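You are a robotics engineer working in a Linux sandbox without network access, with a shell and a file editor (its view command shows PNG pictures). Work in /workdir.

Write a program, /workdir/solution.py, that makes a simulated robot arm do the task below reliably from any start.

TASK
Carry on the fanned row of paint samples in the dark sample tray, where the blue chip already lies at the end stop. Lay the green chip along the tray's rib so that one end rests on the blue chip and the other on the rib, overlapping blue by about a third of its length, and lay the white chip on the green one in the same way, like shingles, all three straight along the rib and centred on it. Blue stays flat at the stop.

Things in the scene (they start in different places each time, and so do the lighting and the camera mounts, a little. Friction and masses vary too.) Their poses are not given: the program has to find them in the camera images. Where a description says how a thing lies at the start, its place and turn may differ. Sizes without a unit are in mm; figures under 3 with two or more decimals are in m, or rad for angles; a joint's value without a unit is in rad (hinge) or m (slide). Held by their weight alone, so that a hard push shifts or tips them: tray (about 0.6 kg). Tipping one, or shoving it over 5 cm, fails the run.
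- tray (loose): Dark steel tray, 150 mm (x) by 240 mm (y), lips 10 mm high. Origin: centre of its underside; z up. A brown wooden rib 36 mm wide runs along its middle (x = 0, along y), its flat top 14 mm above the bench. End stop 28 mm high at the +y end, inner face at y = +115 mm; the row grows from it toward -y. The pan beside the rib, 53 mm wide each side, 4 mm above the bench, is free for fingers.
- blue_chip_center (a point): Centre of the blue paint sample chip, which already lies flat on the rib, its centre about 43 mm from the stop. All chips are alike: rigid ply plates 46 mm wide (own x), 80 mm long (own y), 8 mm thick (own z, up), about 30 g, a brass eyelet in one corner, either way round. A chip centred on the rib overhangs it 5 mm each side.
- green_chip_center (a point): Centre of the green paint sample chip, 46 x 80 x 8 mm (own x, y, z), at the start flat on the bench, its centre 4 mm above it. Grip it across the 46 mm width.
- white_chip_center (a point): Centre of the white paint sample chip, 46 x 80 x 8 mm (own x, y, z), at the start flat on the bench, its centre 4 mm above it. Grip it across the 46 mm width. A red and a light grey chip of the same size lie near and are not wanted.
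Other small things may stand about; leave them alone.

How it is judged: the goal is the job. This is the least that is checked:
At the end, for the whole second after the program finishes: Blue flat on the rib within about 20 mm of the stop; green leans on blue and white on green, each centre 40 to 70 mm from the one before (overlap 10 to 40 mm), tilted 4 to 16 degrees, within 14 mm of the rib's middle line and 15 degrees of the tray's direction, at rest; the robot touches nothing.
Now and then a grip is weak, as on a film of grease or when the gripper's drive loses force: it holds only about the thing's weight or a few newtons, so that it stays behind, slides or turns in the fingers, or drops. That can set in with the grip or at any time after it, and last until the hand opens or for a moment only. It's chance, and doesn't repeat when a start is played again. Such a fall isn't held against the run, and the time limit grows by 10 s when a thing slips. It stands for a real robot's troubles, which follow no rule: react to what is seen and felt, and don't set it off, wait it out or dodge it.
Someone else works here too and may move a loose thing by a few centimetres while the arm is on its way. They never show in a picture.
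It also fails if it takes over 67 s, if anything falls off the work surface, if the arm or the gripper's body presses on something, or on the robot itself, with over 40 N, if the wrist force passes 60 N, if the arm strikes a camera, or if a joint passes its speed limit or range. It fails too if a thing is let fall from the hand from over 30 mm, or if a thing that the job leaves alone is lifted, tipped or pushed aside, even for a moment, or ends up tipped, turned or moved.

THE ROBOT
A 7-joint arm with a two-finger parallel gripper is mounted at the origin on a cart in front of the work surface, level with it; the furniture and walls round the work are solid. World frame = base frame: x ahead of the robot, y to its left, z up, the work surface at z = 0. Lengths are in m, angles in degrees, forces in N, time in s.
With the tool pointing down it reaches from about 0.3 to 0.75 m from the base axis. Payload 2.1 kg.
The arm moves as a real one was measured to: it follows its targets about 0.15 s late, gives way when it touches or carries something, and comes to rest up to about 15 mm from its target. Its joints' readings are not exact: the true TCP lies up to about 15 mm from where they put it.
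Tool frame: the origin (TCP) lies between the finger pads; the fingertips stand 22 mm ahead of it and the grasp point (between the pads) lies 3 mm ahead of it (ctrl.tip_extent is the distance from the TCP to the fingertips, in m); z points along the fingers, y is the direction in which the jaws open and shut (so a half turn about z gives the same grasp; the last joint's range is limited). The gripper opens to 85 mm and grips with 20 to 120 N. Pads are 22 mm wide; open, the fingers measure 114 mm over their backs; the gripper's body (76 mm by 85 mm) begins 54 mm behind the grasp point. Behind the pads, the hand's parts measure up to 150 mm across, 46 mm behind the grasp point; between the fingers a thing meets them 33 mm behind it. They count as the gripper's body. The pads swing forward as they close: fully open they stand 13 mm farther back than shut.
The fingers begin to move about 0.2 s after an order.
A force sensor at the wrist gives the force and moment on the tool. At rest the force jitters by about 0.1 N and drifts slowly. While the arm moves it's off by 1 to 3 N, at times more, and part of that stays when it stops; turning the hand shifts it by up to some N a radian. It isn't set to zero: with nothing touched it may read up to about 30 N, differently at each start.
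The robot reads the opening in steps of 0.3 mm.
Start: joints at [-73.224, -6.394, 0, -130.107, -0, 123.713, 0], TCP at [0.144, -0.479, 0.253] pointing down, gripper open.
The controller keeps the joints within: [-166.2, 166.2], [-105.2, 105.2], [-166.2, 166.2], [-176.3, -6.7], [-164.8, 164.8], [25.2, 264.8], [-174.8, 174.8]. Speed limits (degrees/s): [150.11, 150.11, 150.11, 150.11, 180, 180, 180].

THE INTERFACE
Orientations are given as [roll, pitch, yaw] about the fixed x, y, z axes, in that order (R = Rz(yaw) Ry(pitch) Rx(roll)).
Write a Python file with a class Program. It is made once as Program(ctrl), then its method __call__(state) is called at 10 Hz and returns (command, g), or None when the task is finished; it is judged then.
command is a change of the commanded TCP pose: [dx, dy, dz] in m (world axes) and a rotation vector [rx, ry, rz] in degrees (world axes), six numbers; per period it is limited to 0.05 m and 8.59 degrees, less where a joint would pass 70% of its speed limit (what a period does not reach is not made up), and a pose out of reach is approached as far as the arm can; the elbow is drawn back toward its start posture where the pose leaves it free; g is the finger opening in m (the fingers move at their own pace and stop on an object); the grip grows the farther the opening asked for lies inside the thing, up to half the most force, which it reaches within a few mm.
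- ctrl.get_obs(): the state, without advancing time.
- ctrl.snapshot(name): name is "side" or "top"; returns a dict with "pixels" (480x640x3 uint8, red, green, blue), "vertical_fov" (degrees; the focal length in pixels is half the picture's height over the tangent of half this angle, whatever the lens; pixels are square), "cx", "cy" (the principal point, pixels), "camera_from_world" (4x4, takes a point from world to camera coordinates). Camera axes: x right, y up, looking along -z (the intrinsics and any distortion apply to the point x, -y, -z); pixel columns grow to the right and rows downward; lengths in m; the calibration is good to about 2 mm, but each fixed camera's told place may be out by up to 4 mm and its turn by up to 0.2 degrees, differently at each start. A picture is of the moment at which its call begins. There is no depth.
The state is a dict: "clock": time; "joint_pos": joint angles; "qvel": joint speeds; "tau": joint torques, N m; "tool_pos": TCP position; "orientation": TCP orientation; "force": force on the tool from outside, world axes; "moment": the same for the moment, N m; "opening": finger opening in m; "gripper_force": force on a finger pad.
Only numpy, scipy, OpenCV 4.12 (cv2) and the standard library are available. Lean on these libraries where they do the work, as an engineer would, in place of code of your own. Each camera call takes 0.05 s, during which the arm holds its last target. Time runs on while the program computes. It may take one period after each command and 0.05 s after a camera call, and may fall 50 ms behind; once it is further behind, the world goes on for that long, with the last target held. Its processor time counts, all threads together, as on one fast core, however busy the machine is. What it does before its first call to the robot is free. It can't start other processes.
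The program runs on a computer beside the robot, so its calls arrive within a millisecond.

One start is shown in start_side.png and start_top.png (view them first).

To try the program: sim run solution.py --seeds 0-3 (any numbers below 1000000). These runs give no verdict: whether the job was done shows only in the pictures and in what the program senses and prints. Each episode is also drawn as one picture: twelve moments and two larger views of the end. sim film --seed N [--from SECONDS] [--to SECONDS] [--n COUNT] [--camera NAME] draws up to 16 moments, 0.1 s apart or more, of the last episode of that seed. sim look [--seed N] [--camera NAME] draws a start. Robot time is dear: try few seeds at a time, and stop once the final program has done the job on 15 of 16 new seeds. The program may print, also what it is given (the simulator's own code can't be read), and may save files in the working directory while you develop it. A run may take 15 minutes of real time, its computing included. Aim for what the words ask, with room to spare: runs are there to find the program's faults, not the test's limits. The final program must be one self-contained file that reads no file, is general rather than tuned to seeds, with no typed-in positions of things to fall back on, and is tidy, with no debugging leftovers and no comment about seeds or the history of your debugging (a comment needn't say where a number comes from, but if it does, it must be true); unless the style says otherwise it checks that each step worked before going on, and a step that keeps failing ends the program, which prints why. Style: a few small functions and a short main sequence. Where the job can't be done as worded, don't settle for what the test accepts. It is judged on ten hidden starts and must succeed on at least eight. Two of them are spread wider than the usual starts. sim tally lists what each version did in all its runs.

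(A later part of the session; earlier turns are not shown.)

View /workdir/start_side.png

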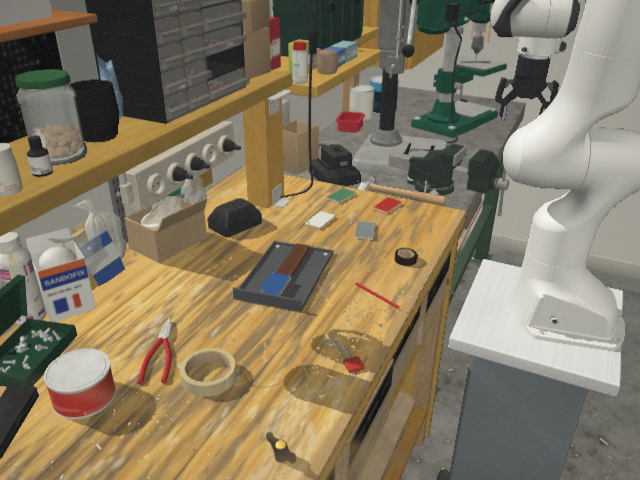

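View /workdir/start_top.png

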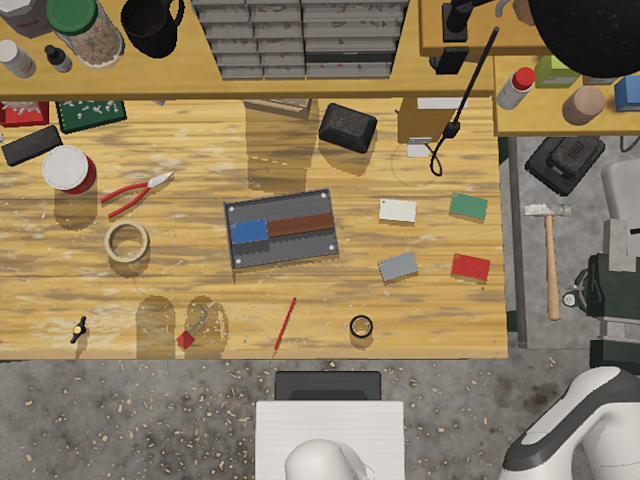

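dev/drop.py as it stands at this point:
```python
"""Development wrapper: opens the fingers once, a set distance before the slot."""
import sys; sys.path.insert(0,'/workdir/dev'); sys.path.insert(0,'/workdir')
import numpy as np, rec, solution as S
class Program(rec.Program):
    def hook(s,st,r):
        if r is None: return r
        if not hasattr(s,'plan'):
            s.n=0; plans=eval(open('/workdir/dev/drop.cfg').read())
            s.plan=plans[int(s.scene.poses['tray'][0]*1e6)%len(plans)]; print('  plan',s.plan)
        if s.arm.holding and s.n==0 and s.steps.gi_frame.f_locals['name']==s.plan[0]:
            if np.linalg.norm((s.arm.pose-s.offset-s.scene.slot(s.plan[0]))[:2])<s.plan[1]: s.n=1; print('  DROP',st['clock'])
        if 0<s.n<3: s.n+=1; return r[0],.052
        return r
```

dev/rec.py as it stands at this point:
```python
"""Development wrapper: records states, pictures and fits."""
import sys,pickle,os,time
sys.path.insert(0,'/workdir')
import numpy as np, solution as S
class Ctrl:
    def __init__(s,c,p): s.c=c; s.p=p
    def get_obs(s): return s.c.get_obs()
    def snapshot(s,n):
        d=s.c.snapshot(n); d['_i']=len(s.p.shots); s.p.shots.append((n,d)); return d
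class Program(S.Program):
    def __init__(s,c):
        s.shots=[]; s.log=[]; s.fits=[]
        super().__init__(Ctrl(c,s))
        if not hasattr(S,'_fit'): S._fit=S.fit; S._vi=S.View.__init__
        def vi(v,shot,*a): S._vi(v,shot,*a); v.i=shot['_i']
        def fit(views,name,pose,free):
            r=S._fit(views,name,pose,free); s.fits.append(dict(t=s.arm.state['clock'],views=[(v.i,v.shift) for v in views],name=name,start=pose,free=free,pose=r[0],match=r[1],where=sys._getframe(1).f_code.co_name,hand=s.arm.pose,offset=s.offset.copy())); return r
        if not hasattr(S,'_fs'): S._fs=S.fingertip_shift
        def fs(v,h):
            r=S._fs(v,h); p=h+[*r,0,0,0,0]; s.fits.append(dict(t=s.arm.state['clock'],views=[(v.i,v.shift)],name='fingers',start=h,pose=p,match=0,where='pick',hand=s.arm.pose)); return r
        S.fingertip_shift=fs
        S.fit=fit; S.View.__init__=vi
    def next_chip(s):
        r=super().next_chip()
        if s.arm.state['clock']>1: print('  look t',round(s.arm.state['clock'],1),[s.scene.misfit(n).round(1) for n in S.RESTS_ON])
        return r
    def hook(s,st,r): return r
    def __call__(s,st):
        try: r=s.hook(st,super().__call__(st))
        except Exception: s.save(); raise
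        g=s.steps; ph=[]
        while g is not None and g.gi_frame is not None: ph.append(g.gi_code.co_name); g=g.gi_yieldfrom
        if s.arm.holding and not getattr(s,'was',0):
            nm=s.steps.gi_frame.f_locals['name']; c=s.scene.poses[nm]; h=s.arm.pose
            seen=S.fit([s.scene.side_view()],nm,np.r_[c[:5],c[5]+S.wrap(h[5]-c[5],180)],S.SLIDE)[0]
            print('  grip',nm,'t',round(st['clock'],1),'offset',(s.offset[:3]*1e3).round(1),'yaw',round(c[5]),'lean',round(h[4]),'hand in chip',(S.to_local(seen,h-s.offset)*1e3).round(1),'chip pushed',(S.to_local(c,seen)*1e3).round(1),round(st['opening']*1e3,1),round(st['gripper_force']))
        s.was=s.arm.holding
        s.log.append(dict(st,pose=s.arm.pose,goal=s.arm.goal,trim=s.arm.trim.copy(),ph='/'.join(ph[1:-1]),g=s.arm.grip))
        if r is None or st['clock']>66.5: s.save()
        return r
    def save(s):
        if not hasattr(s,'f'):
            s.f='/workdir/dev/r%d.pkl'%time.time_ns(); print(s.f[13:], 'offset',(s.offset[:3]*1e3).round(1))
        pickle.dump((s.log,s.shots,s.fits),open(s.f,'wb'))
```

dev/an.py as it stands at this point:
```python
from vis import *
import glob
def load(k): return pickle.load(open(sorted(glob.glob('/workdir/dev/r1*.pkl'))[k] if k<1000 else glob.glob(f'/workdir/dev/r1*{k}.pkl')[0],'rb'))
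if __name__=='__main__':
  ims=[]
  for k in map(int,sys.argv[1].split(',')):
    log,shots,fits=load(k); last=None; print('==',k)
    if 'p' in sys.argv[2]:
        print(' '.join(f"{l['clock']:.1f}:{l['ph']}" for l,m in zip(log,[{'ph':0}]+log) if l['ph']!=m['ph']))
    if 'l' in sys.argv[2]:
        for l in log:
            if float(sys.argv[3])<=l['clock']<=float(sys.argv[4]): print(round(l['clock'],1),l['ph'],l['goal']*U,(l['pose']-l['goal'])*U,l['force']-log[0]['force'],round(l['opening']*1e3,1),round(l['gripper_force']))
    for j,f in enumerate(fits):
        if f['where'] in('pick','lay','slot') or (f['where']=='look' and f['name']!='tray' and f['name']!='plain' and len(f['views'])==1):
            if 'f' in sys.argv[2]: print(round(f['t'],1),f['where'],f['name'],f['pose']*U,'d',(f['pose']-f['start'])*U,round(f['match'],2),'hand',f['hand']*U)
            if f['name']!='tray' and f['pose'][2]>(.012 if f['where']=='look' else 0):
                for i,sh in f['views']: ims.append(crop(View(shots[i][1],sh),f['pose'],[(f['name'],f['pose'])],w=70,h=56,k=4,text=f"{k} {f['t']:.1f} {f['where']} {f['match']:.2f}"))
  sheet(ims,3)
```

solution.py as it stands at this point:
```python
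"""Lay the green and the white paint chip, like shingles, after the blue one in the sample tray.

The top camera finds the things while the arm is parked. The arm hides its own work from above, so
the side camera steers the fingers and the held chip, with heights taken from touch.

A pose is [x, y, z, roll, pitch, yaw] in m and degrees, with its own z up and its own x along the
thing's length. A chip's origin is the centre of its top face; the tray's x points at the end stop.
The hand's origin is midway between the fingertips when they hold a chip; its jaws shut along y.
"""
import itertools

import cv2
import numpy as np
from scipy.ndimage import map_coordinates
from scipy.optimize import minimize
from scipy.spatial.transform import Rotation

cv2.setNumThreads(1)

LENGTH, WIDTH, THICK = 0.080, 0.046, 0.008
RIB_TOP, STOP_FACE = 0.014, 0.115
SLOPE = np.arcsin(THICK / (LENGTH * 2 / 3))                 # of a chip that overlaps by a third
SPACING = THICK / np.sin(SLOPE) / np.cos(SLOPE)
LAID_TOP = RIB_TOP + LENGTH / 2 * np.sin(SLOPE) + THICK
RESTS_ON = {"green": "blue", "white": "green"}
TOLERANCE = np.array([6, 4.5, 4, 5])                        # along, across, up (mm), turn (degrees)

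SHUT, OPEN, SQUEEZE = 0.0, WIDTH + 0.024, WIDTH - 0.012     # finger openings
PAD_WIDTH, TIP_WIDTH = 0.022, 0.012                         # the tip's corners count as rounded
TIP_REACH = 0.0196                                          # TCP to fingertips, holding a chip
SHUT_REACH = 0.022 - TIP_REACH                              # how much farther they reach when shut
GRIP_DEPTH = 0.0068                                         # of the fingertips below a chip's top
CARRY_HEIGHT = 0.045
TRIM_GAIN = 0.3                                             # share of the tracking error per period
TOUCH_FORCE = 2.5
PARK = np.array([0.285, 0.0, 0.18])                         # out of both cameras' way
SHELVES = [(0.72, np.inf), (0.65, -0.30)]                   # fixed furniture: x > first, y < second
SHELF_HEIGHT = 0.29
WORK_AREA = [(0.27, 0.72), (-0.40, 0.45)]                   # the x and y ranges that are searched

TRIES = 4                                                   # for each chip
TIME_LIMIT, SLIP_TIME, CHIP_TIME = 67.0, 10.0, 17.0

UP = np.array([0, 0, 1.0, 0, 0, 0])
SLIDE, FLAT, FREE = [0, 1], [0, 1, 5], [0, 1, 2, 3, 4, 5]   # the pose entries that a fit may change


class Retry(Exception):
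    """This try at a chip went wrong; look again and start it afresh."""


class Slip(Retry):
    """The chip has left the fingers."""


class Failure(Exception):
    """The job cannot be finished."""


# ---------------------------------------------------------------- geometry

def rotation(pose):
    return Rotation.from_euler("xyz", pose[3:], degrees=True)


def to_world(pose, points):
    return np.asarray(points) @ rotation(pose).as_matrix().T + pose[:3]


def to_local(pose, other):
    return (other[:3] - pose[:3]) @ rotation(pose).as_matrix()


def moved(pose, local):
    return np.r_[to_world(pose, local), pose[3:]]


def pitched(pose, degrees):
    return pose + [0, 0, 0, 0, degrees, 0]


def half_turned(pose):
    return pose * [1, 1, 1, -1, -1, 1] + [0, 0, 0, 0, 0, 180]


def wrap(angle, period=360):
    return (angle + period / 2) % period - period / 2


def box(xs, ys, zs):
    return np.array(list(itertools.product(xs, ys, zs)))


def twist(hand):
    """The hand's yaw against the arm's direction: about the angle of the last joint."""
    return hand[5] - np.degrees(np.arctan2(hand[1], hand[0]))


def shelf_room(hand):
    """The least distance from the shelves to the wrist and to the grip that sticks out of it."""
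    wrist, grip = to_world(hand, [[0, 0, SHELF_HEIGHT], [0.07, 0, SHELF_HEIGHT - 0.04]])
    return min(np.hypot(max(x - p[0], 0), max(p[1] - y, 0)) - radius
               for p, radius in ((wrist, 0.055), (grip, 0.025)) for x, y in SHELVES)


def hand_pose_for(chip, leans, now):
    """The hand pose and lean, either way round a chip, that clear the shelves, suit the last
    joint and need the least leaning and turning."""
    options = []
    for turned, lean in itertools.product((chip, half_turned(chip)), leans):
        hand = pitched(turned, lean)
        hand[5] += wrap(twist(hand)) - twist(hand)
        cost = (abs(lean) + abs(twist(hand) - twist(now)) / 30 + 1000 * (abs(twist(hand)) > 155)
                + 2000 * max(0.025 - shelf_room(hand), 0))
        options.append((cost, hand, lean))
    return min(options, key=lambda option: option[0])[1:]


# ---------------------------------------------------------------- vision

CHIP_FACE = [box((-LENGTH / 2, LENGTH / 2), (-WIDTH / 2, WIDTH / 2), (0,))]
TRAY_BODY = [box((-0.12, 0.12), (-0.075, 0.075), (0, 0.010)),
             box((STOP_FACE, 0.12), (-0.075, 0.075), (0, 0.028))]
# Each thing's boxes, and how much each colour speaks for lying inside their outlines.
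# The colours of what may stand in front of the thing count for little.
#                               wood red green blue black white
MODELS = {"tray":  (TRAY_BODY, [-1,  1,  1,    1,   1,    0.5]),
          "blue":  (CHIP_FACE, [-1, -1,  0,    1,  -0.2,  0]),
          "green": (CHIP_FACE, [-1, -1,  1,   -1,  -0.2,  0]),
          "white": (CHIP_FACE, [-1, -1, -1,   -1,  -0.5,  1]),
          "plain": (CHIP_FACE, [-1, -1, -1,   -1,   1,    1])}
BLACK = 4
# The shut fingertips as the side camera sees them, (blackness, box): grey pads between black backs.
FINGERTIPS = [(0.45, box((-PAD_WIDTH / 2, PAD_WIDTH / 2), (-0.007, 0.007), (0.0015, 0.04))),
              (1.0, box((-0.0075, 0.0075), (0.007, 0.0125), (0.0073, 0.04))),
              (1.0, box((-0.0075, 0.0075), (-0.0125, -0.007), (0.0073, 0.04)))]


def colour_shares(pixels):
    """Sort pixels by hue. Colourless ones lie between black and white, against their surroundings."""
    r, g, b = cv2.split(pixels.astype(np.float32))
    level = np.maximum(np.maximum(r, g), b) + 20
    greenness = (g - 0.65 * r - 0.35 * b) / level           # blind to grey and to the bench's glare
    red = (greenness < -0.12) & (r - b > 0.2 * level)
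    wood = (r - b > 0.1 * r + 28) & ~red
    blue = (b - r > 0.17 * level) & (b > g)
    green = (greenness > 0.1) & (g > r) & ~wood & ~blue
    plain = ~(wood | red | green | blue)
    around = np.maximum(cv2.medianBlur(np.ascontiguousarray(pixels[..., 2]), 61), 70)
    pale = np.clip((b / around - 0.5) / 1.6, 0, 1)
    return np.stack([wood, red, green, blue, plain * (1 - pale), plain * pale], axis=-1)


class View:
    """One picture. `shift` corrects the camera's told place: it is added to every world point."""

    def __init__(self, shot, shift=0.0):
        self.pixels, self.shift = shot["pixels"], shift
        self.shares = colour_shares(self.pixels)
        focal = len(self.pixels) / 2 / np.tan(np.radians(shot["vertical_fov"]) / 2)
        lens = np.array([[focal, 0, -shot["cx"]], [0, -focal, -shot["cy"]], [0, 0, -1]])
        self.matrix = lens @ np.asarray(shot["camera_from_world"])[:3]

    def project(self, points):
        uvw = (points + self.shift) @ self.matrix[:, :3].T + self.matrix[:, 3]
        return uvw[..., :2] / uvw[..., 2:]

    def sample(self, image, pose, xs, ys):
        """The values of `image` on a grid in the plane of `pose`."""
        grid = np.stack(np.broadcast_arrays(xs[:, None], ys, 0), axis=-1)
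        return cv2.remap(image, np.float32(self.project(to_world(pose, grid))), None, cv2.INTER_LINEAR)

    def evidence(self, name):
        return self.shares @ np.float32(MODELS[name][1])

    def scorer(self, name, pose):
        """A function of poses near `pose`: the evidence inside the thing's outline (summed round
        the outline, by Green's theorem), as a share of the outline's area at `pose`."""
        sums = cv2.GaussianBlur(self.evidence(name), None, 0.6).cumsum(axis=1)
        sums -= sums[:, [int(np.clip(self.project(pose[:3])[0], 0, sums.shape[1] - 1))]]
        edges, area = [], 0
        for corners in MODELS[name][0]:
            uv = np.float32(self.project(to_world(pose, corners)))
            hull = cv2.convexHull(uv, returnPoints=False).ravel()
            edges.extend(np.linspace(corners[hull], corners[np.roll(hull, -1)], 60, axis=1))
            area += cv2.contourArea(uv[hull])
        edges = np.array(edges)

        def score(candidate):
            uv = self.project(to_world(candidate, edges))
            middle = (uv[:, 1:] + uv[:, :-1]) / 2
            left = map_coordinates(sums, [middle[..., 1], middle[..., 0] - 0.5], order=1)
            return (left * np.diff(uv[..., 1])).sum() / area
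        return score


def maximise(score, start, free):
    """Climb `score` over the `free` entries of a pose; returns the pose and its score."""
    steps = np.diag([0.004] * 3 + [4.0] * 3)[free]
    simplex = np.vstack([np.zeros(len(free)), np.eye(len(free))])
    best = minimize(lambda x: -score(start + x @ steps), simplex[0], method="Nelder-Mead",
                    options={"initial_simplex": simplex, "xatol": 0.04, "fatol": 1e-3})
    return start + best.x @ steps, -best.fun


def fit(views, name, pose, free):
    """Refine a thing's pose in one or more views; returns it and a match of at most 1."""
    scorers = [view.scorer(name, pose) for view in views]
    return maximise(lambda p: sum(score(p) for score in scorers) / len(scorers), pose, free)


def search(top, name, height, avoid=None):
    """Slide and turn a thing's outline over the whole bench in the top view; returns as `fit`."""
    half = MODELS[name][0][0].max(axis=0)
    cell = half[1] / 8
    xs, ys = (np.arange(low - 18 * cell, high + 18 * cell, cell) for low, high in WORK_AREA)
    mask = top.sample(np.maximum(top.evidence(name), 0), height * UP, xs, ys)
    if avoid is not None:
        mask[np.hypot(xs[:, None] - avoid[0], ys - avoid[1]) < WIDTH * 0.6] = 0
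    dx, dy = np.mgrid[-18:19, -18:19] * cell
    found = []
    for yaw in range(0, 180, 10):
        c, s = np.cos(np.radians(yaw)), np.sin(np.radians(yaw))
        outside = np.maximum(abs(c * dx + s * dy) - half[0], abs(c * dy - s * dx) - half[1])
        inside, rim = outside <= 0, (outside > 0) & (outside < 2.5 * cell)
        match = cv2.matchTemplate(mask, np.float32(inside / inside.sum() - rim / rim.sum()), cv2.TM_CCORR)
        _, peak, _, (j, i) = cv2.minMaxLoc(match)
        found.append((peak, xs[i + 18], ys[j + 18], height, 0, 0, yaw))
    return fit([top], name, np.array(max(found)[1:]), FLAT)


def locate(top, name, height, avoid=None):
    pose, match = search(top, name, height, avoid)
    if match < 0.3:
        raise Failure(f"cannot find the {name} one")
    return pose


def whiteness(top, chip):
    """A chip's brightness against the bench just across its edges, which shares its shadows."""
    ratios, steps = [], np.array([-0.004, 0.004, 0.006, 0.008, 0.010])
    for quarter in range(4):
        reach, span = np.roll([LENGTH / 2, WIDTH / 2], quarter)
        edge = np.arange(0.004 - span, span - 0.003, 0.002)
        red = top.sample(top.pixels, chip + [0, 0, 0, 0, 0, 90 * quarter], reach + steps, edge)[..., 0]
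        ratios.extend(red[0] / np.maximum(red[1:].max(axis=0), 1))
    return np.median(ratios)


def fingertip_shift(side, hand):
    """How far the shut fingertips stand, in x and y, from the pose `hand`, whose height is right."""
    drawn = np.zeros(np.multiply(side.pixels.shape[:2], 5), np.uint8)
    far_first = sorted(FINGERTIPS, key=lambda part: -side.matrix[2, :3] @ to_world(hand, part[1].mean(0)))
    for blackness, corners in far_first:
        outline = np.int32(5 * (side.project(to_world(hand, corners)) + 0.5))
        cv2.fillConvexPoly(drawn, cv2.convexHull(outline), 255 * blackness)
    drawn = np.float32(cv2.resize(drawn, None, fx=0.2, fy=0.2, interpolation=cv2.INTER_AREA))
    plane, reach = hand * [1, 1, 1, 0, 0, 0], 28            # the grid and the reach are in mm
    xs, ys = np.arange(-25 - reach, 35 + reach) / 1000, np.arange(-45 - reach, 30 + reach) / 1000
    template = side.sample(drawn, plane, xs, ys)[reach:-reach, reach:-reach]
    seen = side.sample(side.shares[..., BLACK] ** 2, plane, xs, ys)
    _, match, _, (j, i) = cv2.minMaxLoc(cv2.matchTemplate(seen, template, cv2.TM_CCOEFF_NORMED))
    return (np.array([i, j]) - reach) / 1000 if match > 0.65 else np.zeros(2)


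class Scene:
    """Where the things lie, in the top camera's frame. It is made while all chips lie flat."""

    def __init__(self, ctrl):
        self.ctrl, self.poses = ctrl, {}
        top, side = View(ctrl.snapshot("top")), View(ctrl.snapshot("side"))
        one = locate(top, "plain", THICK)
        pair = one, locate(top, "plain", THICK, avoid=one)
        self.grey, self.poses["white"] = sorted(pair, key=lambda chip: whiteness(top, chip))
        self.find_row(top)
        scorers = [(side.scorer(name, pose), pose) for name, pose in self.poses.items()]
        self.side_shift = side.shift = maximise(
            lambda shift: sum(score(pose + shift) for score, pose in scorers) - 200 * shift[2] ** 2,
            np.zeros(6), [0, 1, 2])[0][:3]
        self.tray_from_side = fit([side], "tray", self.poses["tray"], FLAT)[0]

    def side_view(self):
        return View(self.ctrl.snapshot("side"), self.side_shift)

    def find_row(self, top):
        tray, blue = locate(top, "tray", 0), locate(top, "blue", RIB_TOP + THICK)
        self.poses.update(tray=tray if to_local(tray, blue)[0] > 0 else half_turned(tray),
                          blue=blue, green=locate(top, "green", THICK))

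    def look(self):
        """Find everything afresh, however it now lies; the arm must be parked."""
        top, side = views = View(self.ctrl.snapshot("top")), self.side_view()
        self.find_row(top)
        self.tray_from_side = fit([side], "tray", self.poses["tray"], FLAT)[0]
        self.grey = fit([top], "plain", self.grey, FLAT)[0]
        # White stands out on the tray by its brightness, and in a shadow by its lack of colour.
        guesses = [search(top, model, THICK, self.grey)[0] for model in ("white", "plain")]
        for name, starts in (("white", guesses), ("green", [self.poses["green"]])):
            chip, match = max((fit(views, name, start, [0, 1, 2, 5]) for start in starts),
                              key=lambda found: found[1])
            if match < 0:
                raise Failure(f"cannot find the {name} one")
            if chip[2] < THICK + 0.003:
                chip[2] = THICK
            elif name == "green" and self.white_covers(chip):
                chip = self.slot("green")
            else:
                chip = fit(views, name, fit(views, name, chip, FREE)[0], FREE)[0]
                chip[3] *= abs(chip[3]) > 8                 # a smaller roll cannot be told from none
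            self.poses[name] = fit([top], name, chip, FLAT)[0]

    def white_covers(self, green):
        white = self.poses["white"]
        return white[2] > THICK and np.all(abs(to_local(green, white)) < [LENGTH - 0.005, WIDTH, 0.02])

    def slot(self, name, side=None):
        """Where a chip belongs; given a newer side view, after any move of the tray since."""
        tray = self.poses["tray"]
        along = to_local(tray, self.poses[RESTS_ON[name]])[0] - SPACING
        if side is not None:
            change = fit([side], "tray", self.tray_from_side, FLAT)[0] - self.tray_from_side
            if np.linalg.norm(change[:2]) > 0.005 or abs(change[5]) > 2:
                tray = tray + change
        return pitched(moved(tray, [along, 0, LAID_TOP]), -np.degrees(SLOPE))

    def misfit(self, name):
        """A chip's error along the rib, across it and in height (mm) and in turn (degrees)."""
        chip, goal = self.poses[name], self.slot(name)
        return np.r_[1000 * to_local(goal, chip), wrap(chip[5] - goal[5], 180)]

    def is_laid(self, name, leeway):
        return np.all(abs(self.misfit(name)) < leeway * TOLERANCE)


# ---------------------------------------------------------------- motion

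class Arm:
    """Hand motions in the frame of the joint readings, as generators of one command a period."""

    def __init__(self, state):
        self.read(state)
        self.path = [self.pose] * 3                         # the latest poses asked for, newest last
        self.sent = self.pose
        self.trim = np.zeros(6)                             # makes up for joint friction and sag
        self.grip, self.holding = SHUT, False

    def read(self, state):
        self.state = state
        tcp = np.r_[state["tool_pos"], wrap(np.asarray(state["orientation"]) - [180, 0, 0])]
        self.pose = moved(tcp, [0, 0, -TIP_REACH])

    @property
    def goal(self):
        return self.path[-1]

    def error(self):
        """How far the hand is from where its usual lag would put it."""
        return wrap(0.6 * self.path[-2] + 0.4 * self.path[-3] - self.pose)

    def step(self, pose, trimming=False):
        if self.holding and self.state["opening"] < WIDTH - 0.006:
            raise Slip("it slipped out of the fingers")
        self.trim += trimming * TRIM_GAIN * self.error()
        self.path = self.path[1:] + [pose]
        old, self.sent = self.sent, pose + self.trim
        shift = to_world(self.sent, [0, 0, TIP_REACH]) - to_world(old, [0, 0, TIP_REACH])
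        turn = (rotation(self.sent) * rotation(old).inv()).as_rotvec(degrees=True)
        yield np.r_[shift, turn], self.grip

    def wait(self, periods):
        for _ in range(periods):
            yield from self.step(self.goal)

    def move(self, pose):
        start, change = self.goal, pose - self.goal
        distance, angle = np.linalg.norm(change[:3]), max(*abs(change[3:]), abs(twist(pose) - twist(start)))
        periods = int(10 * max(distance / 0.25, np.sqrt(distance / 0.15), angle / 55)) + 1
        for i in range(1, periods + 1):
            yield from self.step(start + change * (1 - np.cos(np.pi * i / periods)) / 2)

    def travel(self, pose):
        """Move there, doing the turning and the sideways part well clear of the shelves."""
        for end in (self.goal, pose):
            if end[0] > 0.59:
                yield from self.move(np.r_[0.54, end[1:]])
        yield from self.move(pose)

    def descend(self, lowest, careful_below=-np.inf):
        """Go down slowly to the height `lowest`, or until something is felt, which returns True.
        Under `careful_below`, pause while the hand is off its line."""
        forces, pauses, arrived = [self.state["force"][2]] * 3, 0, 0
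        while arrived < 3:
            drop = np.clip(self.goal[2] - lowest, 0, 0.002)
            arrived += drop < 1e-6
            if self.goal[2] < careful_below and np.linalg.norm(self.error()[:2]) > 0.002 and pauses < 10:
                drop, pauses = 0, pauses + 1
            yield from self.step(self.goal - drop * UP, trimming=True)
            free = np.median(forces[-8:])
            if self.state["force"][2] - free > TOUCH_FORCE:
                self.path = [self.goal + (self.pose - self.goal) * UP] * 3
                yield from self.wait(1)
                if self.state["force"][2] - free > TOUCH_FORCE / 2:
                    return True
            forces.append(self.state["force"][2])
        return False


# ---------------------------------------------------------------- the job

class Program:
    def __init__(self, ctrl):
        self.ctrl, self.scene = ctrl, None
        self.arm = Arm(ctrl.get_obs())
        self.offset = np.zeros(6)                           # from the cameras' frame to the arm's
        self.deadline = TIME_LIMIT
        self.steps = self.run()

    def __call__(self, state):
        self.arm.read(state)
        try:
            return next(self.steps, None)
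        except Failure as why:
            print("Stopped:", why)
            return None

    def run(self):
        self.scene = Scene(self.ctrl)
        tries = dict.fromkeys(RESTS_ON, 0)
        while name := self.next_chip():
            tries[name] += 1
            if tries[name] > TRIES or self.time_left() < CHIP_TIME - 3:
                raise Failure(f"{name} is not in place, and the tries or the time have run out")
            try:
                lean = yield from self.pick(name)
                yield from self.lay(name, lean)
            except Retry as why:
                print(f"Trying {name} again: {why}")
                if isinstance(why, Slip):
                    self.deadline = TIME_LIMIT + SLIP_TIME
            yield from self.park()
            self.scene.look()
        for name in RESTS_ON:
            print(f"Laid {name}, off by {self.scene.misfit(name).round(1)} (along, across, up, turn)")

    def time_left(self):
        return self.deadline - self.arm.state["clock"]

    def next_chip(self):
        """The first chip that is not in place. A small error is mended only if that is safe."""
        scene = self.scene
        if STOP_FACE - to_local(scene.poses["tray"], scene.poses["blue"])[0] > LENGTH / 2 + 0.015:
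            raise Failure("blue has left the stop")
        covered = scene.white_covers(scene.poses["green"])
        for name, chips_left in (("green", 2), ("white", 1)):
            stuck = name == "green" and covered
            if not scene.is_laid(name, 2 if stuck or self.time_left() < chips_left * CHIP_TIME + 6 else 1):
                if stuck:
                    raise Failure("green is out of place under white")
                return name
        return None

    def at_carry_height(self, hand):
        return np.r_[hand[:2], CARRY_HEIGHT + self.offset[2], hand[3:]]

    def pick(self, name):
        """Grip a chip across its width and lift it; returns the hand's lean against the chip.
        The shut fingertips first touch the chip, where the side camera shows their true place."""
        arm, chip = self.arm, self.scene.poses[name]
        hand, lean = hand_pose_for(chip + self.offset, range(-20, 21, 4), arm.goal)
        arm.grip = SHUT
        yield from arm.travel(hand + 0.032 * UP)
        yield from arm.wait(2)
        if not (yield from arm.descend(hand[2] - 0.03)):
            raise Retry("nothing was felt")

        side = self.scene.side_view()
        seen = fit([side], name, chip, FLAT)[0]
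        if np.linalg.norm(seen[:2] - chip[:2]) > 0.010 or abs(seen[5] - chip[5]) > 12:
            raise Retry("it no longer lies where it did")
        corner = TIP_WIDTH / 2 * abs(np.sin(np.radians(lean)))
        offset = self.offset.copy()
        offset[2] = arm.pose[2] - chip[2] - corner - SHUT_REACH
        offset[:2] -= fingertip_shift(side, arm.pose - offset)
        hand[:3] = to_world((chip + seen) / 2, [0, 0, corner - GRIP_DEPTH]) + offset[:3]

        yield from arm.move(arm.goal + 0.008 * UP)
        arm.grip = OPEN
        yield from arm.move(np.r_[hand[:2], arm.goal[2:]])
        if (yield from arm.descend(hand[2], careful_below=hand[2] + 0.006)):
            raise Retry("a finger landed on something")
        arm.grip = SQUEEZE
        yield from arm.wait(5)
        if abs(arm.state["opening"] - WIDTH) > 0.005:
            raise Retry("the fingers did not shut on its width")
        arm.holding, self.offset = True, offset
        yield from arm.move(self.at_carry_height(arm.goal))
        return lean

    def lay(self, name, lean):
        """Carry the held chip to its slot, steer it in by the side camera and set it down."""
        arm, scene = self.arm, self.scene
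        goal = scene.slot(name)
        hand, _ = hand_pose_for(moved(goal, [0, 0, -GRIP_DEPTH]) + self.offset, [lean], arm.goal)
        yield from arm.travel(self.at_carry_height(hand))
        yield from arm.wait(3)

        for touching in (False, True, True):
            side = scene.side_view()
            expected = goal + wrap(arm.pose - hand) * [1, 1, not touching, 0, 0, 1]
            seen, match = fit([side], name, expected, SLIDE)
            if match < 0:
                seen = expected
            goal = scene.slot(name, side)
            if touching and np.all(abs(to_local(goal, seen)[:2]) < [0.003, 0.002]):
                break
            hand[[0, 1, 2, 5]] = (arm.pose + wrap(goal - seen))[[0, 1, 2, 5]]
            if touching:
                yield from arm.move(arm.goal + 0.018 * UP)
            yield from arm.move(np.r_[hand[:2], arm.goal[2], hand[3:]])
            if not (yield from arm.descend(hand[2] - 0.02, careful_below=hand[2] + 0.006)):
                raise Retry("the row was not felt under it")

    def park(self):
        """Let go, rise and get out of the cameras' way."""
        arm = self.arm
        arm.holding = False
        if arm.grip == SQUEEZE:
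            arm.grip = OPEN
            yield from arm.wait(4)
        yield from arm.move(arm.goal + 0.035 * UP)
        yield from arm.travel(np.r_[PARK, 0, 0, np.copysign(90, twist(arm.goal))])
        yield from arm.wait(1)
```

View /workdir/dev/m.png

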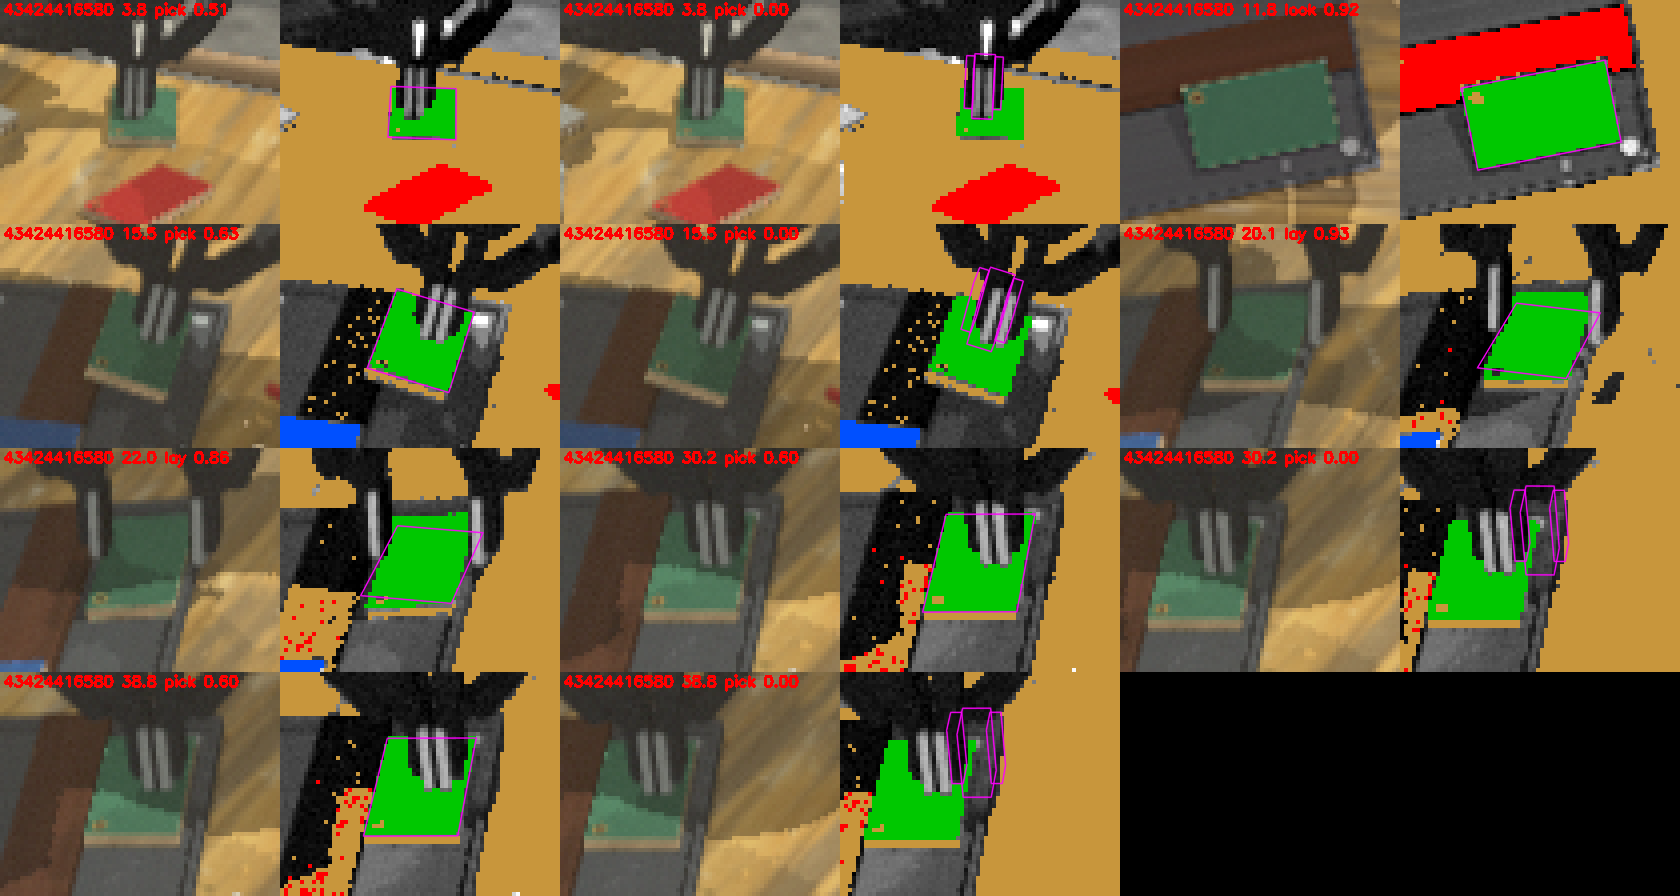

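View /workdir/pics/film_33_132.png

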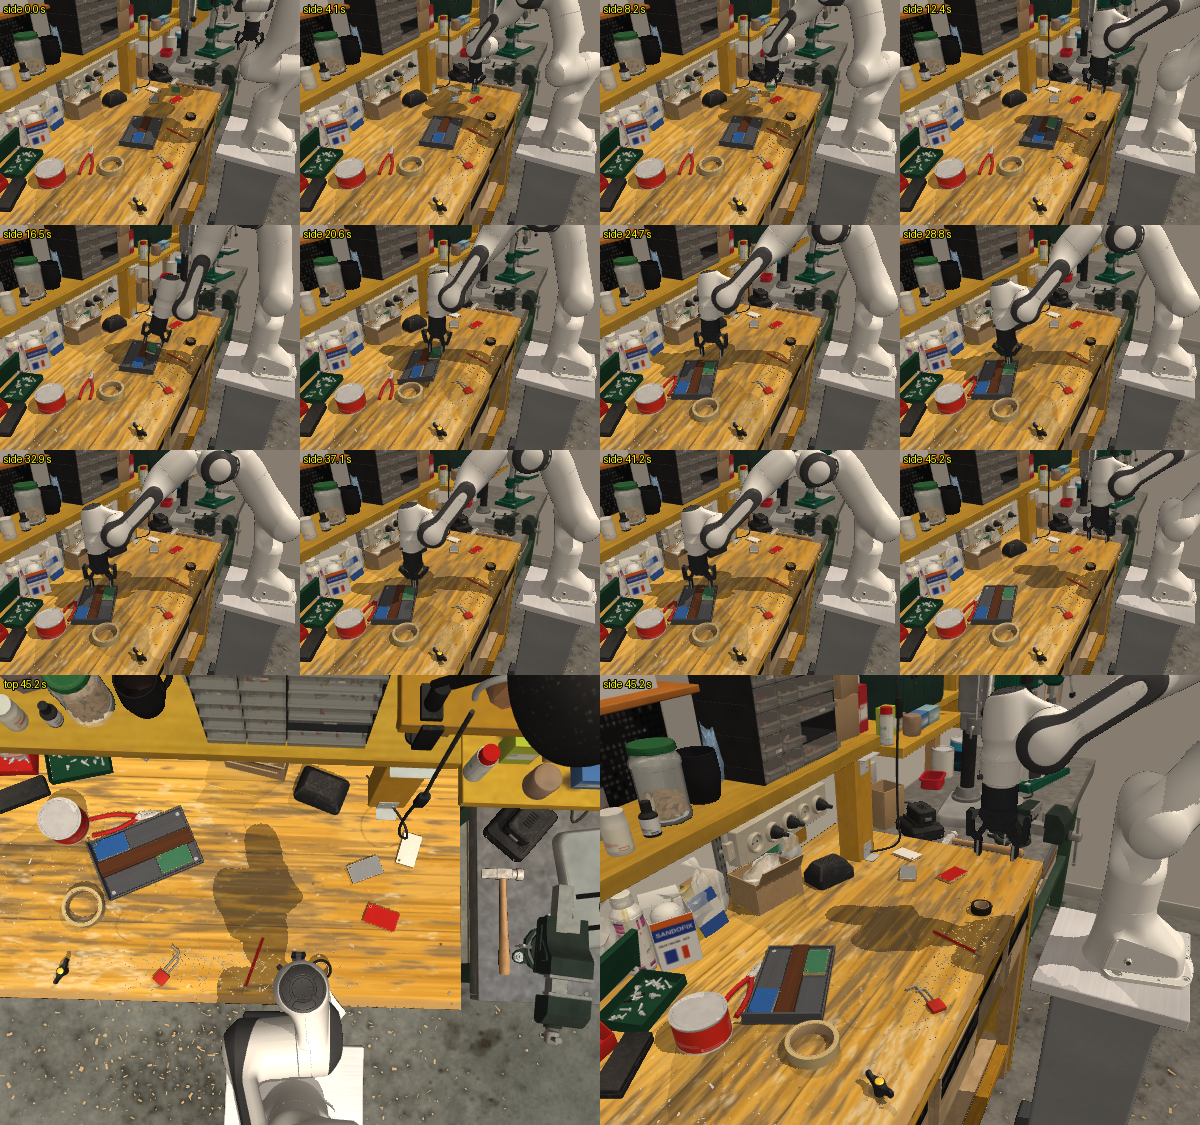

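```bash
cd /workdir; cp solution.py dev/prev.py; python3 - <<'E'
s=open('solution.py').read()
def cut(a,b,new):
    global s
    i=s.index(a); j=s.index(b,i) if b else len(s); s=s[:i]+new+s[j:]
cut("def fingertip_shift","class Scene",'''def fingertip_shift(side, hand, chip):
    """How far the shut fingertips, which touch `chip`, stand in x and y from the pose `hand`.
    They are matched only against the chip and the bench: the tray is as dark as they are."""
    far_first = sorted(FINGERTIPS, key=lambda part: -side.matrix[2, :3] @ to_world(hand, part[1].mean(0)))
    known = np.maximum(side.draw(chip, [(1.0, CHIP_FACE[0] * 0.95)]), side.shares[..., WOOD])
    plane, reach = hand * [1, 1, 1, 0, 0, 0], 25            # the grid and the reach are in mm
    xs, ys = np.arange(-25 - reach, 45 + reach) / 1000, np.arange(-75 - reach, 25 + reach) / 1000
    drawn, known, black = (side.sample(image, plane, xs, ys)
                           for image in (side.draw(hand, far_first), known, side.shares[..., BLACK] ** 2))
    drawn = drawn[reach:-reach, reach:-reach]
    misfit = (cv2.matchTemplate(known, drawn ** 2, cv2.TM_CCORR)
              - 2 * cv2.matchTemplate(known * black, drawn, cv2.TM_CCORR))
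    return (np.array(cv2.minMaxLoc(misfit)[2][::-1]) - reach) / 1000


''')
s=s.replace("BLACK = 4\n","WOOD, BLACK = 0, 4\n")
s=s.replace("    def evidence(self",'''    def draw(self, pose, parts):
        """A picture of (shade, box) parts at `pose`, painted in order on black."""
        image = np.zeros(np.multiply(self.pixels.shape[:2], 5), np.uint8)
        for shade, corners in parts:
            outline = np.int32(5 * (self.project(to_world(pose, corners)) + 0.5))
            cv2.fillConvexPoly(image, cv2.convexHull(outline), 255 * shade)
        return np.float32(cv2.resize(image, None, fx=0.2, fy=0.2, interpolation=cv2.INTER_AREA)) / 255

    def evidence(self''')
s=s.replace("fingertip_shift(side, arm.pose - offset)","fingertip_shift(side, arm.pose - offset, seen)")
open('solution.py','w').write(s)
E
cd dev; cat > t7.py <<'E'
from an import *
import prev, solution as S
rows=[]
D=pickle.load(open('fing.pkl','rb'))
cal=[r for f in sorted(glob.glob('cal1*.pkl')) for r in pickle.load(open(f,'rb'))]; del cal[4]
for (n,v,p),r in zip(D,[r for r in cal for _ in range(3)]):
    rows.append(('cal',n,v,p,fit([v],n,r['chip'],FLAT)[0],None))
files=sorted(glob.glob('r1*.pkl')); lays=[]
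for k in range(5,len(files)):
    log,shots,fits=load(k)
    for j,f in enumerate(fits):
        if f['name']=='fingers':
            i,sh=f['views'][0]; v=View(shots[i][1],sh); c=fits[j-1]; p=f['start'].copy()
            if k<13: p[2]-=.005*abs(np.sin(np.radians(p[4]-c['pose'][4]*np.sign(np.cos(np.radians(p[5]-c['pose'][5]))))))
            g=fits[j+1] if j+1<len(fits) and fits[j+1]['where']=='__call__' else None
            if g: # jaw-axis truth
                y=rotation(g['pose']).as_matrix()[:2,1]; gt=(y,(f['hand'][:2]-(g['hand'][:2]-g['pose'][:2]))@y)
                rows.append((k,c['name'],v,p,c['pose'],gt))
            else: rows.append((k,c['name'],v,p,c['pose'],False))
        if f['where']=='lay':
            nx=[g for g in fits[j+1:] if g['where'] in('lay','look') and g['name']==f['name'] and len(g['views'])==1]
            if nx and nx[0]['where']=='look' and abs(f['pose'][2]-LAID_TOP)<1e-4: lays.append((k,f['name'],to_local(f['pose'],nx[0]['pose'])*1e3,round(f['pose'][5]),round(f['match'],2),round(wrap(nx[0]['pose'][5]-f['pose'][5],180),1)))
E=[]
for k,n,v,p,c,gt in rows:
    a=prev.fingertip_shift(v,p); b=fingertip_shift(v,p,c); b2=fingertip_shift(v,p+[.01,.012,0,0,0,0],c)+[.01,.012]
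    if gt is None: print(k,n,a*1e3,b*1e3,b2*1e3)
    elif gt: e=[((p[:2]+q)@gt[0]-gt[1])*1e3*np.sign(gt[0]@[-.3,1]) for q in(a,b)]; E.append(e); print(k,n,'z',round(c[2]*1e3),'jaw',gt[0],a*1e3,b*1e3,b2*1e3,'err old/new',np.array(e))
    else: print(k,n,'nogrip',a*1e3,b*1e3)
E=np.array(E); print(E.mean(0),E.std(0),abs(E).max(0))
for l in lays: print(*l)
E
python3 t7.py
```

```text
cal green [0. 0.] [-1.  1.] [-1.  1.]
cal green [-1.  0.] [ 0. -2.] [-1. -1.]
cal green [-1. -1.] [-1. -1.] [-1. -2.]
cal white [0. 0.] [ 1. -3.] [ 0. -2.]
cal white [ 0. -1.] [ 0. -1.] [ 0. -2.]
cal white [0. 0.] [ 1. -2.] [ 0. -1.]
cal green [0. 0.] [0. 0.] [-1.  1.]
cal green [ 1. -3.] [ 0. -1.] [ 0. -2.]
cal green [ 1. -3.] [ 1. -3.] [ 1. -5.]
cal white [ 0. -1.] [-1.  1.] [-1.  1.]
cal white [ 0. -1.] [0. 0.] [ 0. -2.]
cal white [ 0. -2.] [ 0. -2.] [ 0. -3.]
cal white [-1.  3.] [0. 2.] [-1.  4.]
cal white [-1.  2.] [-2.  4.] [-2.  3.]
cal white [-1.  3.] [-1.  3.] [-2.  5.]
5 green z 8 jaw [-0.1  1. ] [4. 4.] [4. 6.] [3. 6.] err old/new [-1.7  0.3]
5 white z 8 jaw [-1.  -0.3] [-2.  4.] [-1.  1.] [-2.  2.] err old/new [-0.7 -0.9]
6 green z 8 jaw [-0.2 -1. ] [-2.  5.] [-2.  3.] [-2.  3.] err old/new [3.2 1.3]
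6 white z 8 jaw [-1.  -0.2] [-1.  0.] [-1.  0.] [-1. -1.] err old/new [0. 0.]
7 green z 8 jaw [-0.2 -1. ] [-5. 13.] [-5. 13.] [-6. 14.] err old/new [1.9 1.9]
7 white z 8 jaw [-0.8  0.6] [2. 0.] [ 3. -1.] [2. 0.] err old/new [2.3 1. ]
8 green z 8 jaw [-0.3  0.9] [2. 7.] [2. 8.] [1. 9.] err old/new [0.8 1.8]
8 white z 8 jaw [-1.   0.3] [ 2. -5.] [ 2. -4.] [ 1. -3.] err old/new [0.9 1.1]
9 green z 8 jaw [-0.3 -0.9] [0. 5.] [-1.  7.] [-2.  8.] err old/new [-0.7  0.9]
9 white z 8 jaw [-0.8 -0.6] [-2. -2.] [-3.  0.] [-4.  1.] err old/new [-0.3  0.1]
9 white z 28 jaw [-1.   0.1] [0. 0.] [-5.  3.] [-5.  3.] err old/new [-3.8  1.3]
10 green z 8 jaw [-0.7  0.7] [-3.  7.] [-3.  7.] [-3.  7.] err old/new [1.8 1.8]
10 white z 8 jaw [-0.7  0.7] [ 5. -3.] [3. 4.] [3. 3.] err old/new [-2.6  3.9]
10 white z 22 jaw [-0.9  0.3] [-6. -3.] [-8.  1.] [-9.  1.] err old/new [-0.1  3.1]
11 green z 8 jaw [-0.  1.] [-3.  8.] [-3.  7.] [-3.  7.] err old/new [4.4 3.4]
11 white z 8 jaw [-0.3  1. ] [-1. -2.] [-2.  1.] [-2.  0.] err old/new [0.  3.2]
11 white z 28 jaw [-1.   0.3] [0. 0.] [-4. -1.] [-4. -1.] err old/new [-1.2  2.4]
12 green z 8 jaw [-1.  -0.3] [-1.  6.] [-1.  6.] [-1.  5.] err old/new [0.8 0.8]
12 green z 26 jaw [-1.   0.1] [-4. -1.] [-5.  0.] [-5. -1.] err old/new [1.1 2.3]
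12 green z 26 jaw [-1.   0.2] [-1.  1.] [-1.  1.] [-1.  1.] err old/new [2.8 2.8]
12 white z 8 jaw [-0.9  0.5] [7. 5.] [7. 6.] [7. 5.] err old/new [3.2 3.7]
13 green z 8 jaw [-0.4 -0.9] [-2.  5.] [-2.  5.] [-2.  4.] err old/new [2.1 2.1]
13 green z 14 jaw [-0.8 -0.6] [ 0. -5.] [ 0. -5.] [ 0. -6.] err old/new [0.8 0.8]
13 white z 8 jaw [0.1 1. ] [1. 8.] [1. 7.] [1. 6.] err old/new [4.1 3.1]
14 green z 8 jaw [-0.9 -0.5] [-7. 13.] [-7. 12.] [-7. 11.] err old/new [0.8 0.3]
14 white z 8 jaw [-1. -0.] [ 1. -3.] [ 2. -6.] [ 1. -5.] err old/new [ 0.6 -0.3]
14 white z 18 jaw [-1.  -0.1] [0. 1.] [-1.  3.] [-1.  1.] err old/new [-0.9 -0.1]
15 green z 8 jaw [-1.   0.3] [-4.  9.] [-4.  8.] [-4.  6.] err old/new [1.8 1.5]
15 white z 8 jaw [-0.3  0.9] [1. 1.] [1. 1.] [1. 1.] err old/new [-0.7 -0.7]
15 white z 21 jaw [-1.   0.3] [-4. -1.] [-4. -1.] [-4. -1.] err old/new [3.3 3.3]
15 white z 29 jaw [-1.   0.1] [ 0. -1.] [-1.  1.] [-1.  0.] err old/new [3.5 4.7]
16 green z 8 jaw [-0.9 -0.3] [3. 8.] [3. 7.] [3. 6.] err old/new [0.8 0.5]
16 green z 18 jaw [-0.9 -0.2] [0. 0.] [-4. -8.] [-5. -7.] err old/new [-5.9 -0.3]
16 green nogrip [-24. -14.] [-4. -8.]
16 green nogrip [-24. -13.] [-4. -8.]
[0.7 1.6] [2.2 1.5] [5.9 4.7]
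5 green [-1.2  1.7  0.7] 73 0.62 -1.7
5 white [-2.3  0.4  0.8] 73 0.63 -1.1
6 green [-0.6  0.1 -0.2] 88 0.72 -1.8
6 white [-2.8  0.8  0.2] 88 0.59 -1.4
7 green [ 0.7  1.  -0.1] 105 0.82 -1.0
7 white [ 1.4 -0.1 -0.3] 105 0.46 -1.4
8 green [-0.3 -0.3  0.1] 107 0.86 -1.4
8 white [-2.6 -1.5 -0. ] 106 0.75 -0.6
9 green [-0.6  0.7  0.6] 87 0.75 -1.7
9 white [-2.6  1.7  1. ] 87 0.43 -1.4
10 green [-1.5  2.4  0.9] 79 0.67 -1.3
10 white [-2.1  0.5  0.6] 79 0.64 -1.8
11 green [-0.9  2.6  0.3] 80 0.76 -1.5
11 white [-1.3  1.3  0.2] 80 0.69 -1.4
12 green [-2.1  1.8  0.2] 78 0.65 -1.1
12 white [-2.3 -0.7  0. ] 78 0.75 -0.9
13 green [1.  1.3 1.2] 95 0.74 2.2
13 white [-0.   1.3  0.6] 96 0.79 -1.5
14 green [-1.4  0.9  0.1] 94 0.76 -1.0
14 white [-1.5  0.   0.1] 94 0.61 -1.0
15 green [0.4 2.7 1.3] 84 0.72 0.1
15 white [3.5 8.3 0.6] 85 0.37 -0.2
15 white [1.6 4.  0.8] 85 0.45 -1.2
16 green [ 49.1 -73.5 -27.7] 107 0.86 7.3
```

```bash
cd /workdir; python3 - <<'E'
s=open('solution.py').read()
def cut(a,b,new):
    global s
    i=s.index(a); j=s.index(b,i) if b else len(s); s=s[:i]+new+s[j:]
def rep(a,b):
    global s
    assert s.count(a)==1,a; s=s.replace(a,b)
rep("SHUT, OPEN, SQUEEZE = 0.0, WIDTH + 0.024, WIDTH - 0.012     # finger openings\n",
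"""SHUT, SQUEEZE = 0.0, WIDTH - 0.012                          # finger openings
OPEN, NARROW = WIDTH + 0.024, WIDTH + 0.012
GRIPPED = (WIDTH - 0.005, WIDTH - 0.0006)                   # read when the pads press on one chip
""")
rep("TOUCH_FORCE = 2.5\n","TOUCH_FORCE = 2.5                                           # far more than a chip weighs\n")
rep('''def twist(hand):''','''def azimuth(pose):
    return np.degrees(np.arctan2(pose[1], pose[0]))


def swung(shift, degrees):
    """A shift of pose, turned about the vertical."""
    return np.r_[Rotation.from_euler("z", degrees, degrees=True).apply(shift[:3]), shift[3:]]


def twist(hand):''')
rep("hand[5] - np.degrees(np.arctan2(hand[1], hand[0]))","hand[5] - azimuth(hand)")
rep('''self.state["opening"] < WIDTH - 0.006''','''self.state["opening"] < GRIPPED[0]''')
rep("# from the cameras' frame to the arm's","# cameras' frame to arm's; turns with the arm")
cut("    def pick(","    def lay(",'''    def touch_chip(self, name, hand, corner):
        """Touch a chip with the shut fingertips, whose `corner` hangs that much lower, and look
        from the side. Returns the chip's pose and the offset to the arm's frame at this place."""
        arm, chip = self.arm, self.scene.poses[name]
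        arm.grip = SHUT
        yield from arm.travel(hand + 0.032 * UP)
        yield from arm.wait(2)
        if not (yield from arm.descend(hand[2] - 0.03)):
            raise Retry("nothing was felt")
        side = self.scene.side_view()
        seen = fit([side], name, chip, FLAT)[0]
        if np.linalg.norm(seen[:2] - chip[:2]) > 0.010 or abs(seen[5] - chip[5]) > 12:
            raise Retry("it no longer lies where it did")
        offset = swung(self.offset, azimuth(chip))
        offset[2] = arm.pose[2] - chip[2] - corner - SHUT_REACH
        offset[:2] -= fingertip_shift(side, arm.pose - offset, seen)
        return (chip + seen) / 2, offset

    def pick(self, name):
        """Grip a chip across its width and lift it; returns the hand's lean against the chip."""
        arm, chip = self.arm, self.scene.poses[name]
        hand, lean = hand_pose_for(chip + swung(self.offset, azimuth(chip)), range(-20, 21, 4), arm.goal)
        corner = TIP_WIDTH / 2 * abs(np.sin(np.radians(lean)))
        chip, offset = yield from self.touch_chip(name, hand, corner)
        hand[:3] = to_world(chip, [0, 0, corner - GRIP_DEPTH]) + offset[:3]

        yield from arm.move(arm.goal + 0.008 * UP)
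        arm.grip = NARROW if chip[3] else OPEN              # a rolled chip may lie close to a lip
        yield from arm.move(np.r_[hand[:2], arm.goal[2:]])
        unloaded = arm.state["force"][2]
        if (yield from arm.descend(hand[2], careful_below=hand[2] + 0.006)):
            raise Retry("a finger landed on something")
        arm.grip = SQUEEZE
        yield from arm.wait(6)
        if not GRIPPED[0] < arm.state["opening"] < GRIPPED[1]:
            raise Retry("the fingers did not shut firmly on its width")

        arm.holding, self.offset = True, swung(offset, -azimuth(chip))
        yield from arm.move(hand + 0.016 * UP)
        yield from arm.wait(2)
        if unloaded - arm.state["force"][2] > TOUCH_FORCE:
            yield from arm.move(hand)
            raise Retry("something heavy came up with it")
        yield from arm.move(self.at_carry_height(hand))
        return lean

''')
rep('''        hand, _ = hand_pose_for(moved(goal, [0, 0, -GRIP_DEPTH]) + self.offset, [lean], arm.goal)
''','''        offset = swung(self.offset, azimuth(goal))
        hand, _ = hand_pose_for(moved(goal, [0, 0, -GRIP_DEPTH]) + offset, [lean], arm.goal)
''')
open('solution.py','w').write(s)
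s=open('dev/rec.py').read()
s=s.replace("h-s.offset","h-S.swung(s.offset,S.azimuth(c))").replace("def fs(v,h):","def fs(v,h,c):").replace("S._fs(v,h)","S._fs(v,h,c)")
open('dev/rec.py','w').write(s)
s=open('dev/an.py').read()
s=s.replace("in('pick','lay'","in('pick','touch_chip','lay'")
open('dev/an.py','w').write(s)
E
cd dev; cat > t8.py <<'E'
from an import *
E=[]
for k in range(5,16):
    log,shots,fits=load(k)
    for f in fits:
        if f['where']=='lay':
            i,sh=f['views'][0]; q=fit([View(shots[i][1],sh)],f['name'],f['pose'],FLAT)[0]; E.append(q[5]-f['pose'][5])
print(np.round(E,1),np.mean(E),np.std(E))
E
python3 t8.py; cd ..; echo "[('green',.21)]" > dev/drop.cfg; sim run dev/drop.py --seeds 132,106,124
```

```text
[-2.3 -1.9  1.4  0.3  0.9  0.   0.   1.1  1.4  1.  -1.9 -0.6 -0.7  0.  -0.3 -1.1 -0.1 -0.2 -0.7 -1.1  7.   4.5 -1.9 -0.9  1.5 -0.2 -0.2  0.   1.9  0.6  0.5 -1.4 -0.1 -0.6 -1.2  3.9  3.5  3.4 -1.8
  0.3  1.9  0.7 -0.6 -0.4  1.7  0.5  6.5  3.6  4.4  4.1  3.4] 0.7809294173438779 2.121683346508986
seed 132: ran (46.67 s, 0.62 s of it while the program computed)
  peaks (forces smoothed over 0.04 s; joint_speed as a share of its limit): {'wrist_N': 8.18, 'joint_speed': 0.69}
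  printed:
      plan ('green', 0.21)
      grip green t 6.9 offset [-1.3 -5.5  3.4] yaw 110 lean 0 hand in chip [ 0.  -0.5 -6.1] chip pushed [-1.5 -0.5  0. ] 44.1 61
      DROP 9.325
    Trying green again: it slipped out of the fingers
      look t 12.2 [array([-81.8,  14.2,   6. ,   5.4]), array([-316. ,  -36.5,   27.7,   61.5])]
      grip green t 18.4 offset [ 0.2 -2.7  3.1] yaw 108 lean 0 hand in chip [-0.  -0.2 -6.6] chip pushed [1. 2. 0.] 44.1 61
      look t 25.3 [array([-1.2, -0.9,  0.1, -1.8]), array([-396.8,  -32.5,   40. ,   61.1])]
      grip white t 33.4 offset [-2.  -2.6  4.8] yaw 164 lean -20 hand in chip [ 1.2  2.2 -4.3] chip pushed [-4.2 -2.4  0. ] 43.7 61
      look t 45.1 [array([-0.2, -1.4,  0. , -1.3]), array([-0.9, -2.7, -1. , -1. ])]
    Laid green, off by [-0.2 -1.4  0.  -1.3] (along, across, up, turn)
    Laid white, off by [-0.9 -2.7 -1.  -1. ] (along, across, up, turn)
    r1799217510224055976.pkl offset [-2.  -2.6  4.8]
seed 106: ran (59.94 s, 0.94 s of it while the program computed)
  peaks (forces smoothed over 0.04 s; joint_speed as a share of its limit): {'wrist_N': 10.29, 'joint_speed': 0.68}
  printed:
      plan ('green', 0.21)
      grip green t 6.8 offset [ 4.7 -1.8  2.7] yaw 169 lean 0 hand in chip [ 1.7 -0.8 -6.7] chip pushed [-3.6  1.3  0. ] 44.1 61
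      DROP 9.1083
    Trying green again: it slipped out of the fingers
      look t 12.1 [array([-74.6,  75.1,   0.8, -21.1]), array([-231.4,   42.5,   14.9,   11.7])]
      grip green t 18.6 offset [ 4.8 -0.8  3.2] yaw 68 lean -5 hand in chip [ 0.6  3.3 -5.1] chip pushed [ 1.8 -5.7 -2. ] 44.1 61
      look t 26.7 [array([ 0.2,  5.4, -0.3, -0.4]), array([-306. ,   44.6,   26.2,   11.6])]
      grip green t 34.1 offset [ 6.  -4.2  4.1] yaw 88 lean -8 hand in chip [-1.3  1.3 -6.3] chip pushed [ 1.7 -3.2 -0.2] 44.1 61
      look t 42.2 [array([-1.4,  2. , -0.2, -0.7]), array([-304.6,   46.5,   26. ,   11.5])]
      grip white t 49.2 offset [ 4.7 -3.7  3.8] yaw 100 lean 0 hand in chip [ 1.8 -0.2 -6.7] chip pushed [-1.1 -0.4  0. ] 44.1 61
      look t 58.3 [array([-1.6,  2.1,  0.2, -1.6]), array([-3. , -1.1,  0.3, -0.6])]
    Laid green, off by [-1.6  2.1  0.2 -1.6] (along, across, up, turn)
    Laid white, off by [-3.  -1.1  0.3 -0.6] (along, across, up, turn)
    r1799217513757827155.pkl offset [ 4.7 -3.7  3.8]
seed 124: ran (45.22 s, 0.67 s of it while the program computed)
  peaks (forces smoothed over 0.04 s; joint_speed as a share of its limit): {'wrist_N': 11.23, 'joint_speed': 0.5}
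  printed:
      plan ('green', 0.21)
      grip green t 7.1 offset [-2.6 -8.1  3.4] yaw 143 lean 0 hand in chip [ 3.1  0.3 -6.8] chip pushed [-1.4  1.2  0. ] 44.1 63
      DROP 9.8333
    Trying green again: it slipped out of the fingers
      look t 12.7 [array([-100.9,   -5.7,    8.9,  -32. ]), array([-319.7,  -90.2,   28.3,  -80.2])]
      grip green t 18.8 offset [-2.2 -3.   3. ] yaw 67 lean 0 hand in chip [-2.4 -0.3 -7. ] chip pushed [3.7 0.1 0. ] 44.1 61
      look t 25.2 [array([-2.5,  0.9, -0.2, -1.3]), array([-419.4,  -88.8,   43.4,  -80.5])]
      grip white t 32.2 offset [  0.2 -12.8   4.2] yaw 18 lean -4 hand in chip [-2.1  1.5 -5.6] chip pushed [ 3.4 -1.3  0. ] 43.7 61
      look t 43.6 [array([-2.8,  0.6,  0.4, -1.7]), array([-0.9, -2.2, -0.2, -1. ])]
    Laid green, off by [-2.8  0.6  0.4 -1.7] (along, across, up, turn)
    Laid white, off by [-0.9 -2.2 -0.2 -1. ] (along, across, up, turn)
    r1799217481408375817.pkl offset [  0.2 -12.8   4.2]
seed 106 drawn, picture: /workdir/pics/film_36_106.png
seed 124 drawn, picture: /workdir/pics/film_36_124.png
seed 132 drawn, picture: /workdir/pics/film_36_132.png
3 run
```

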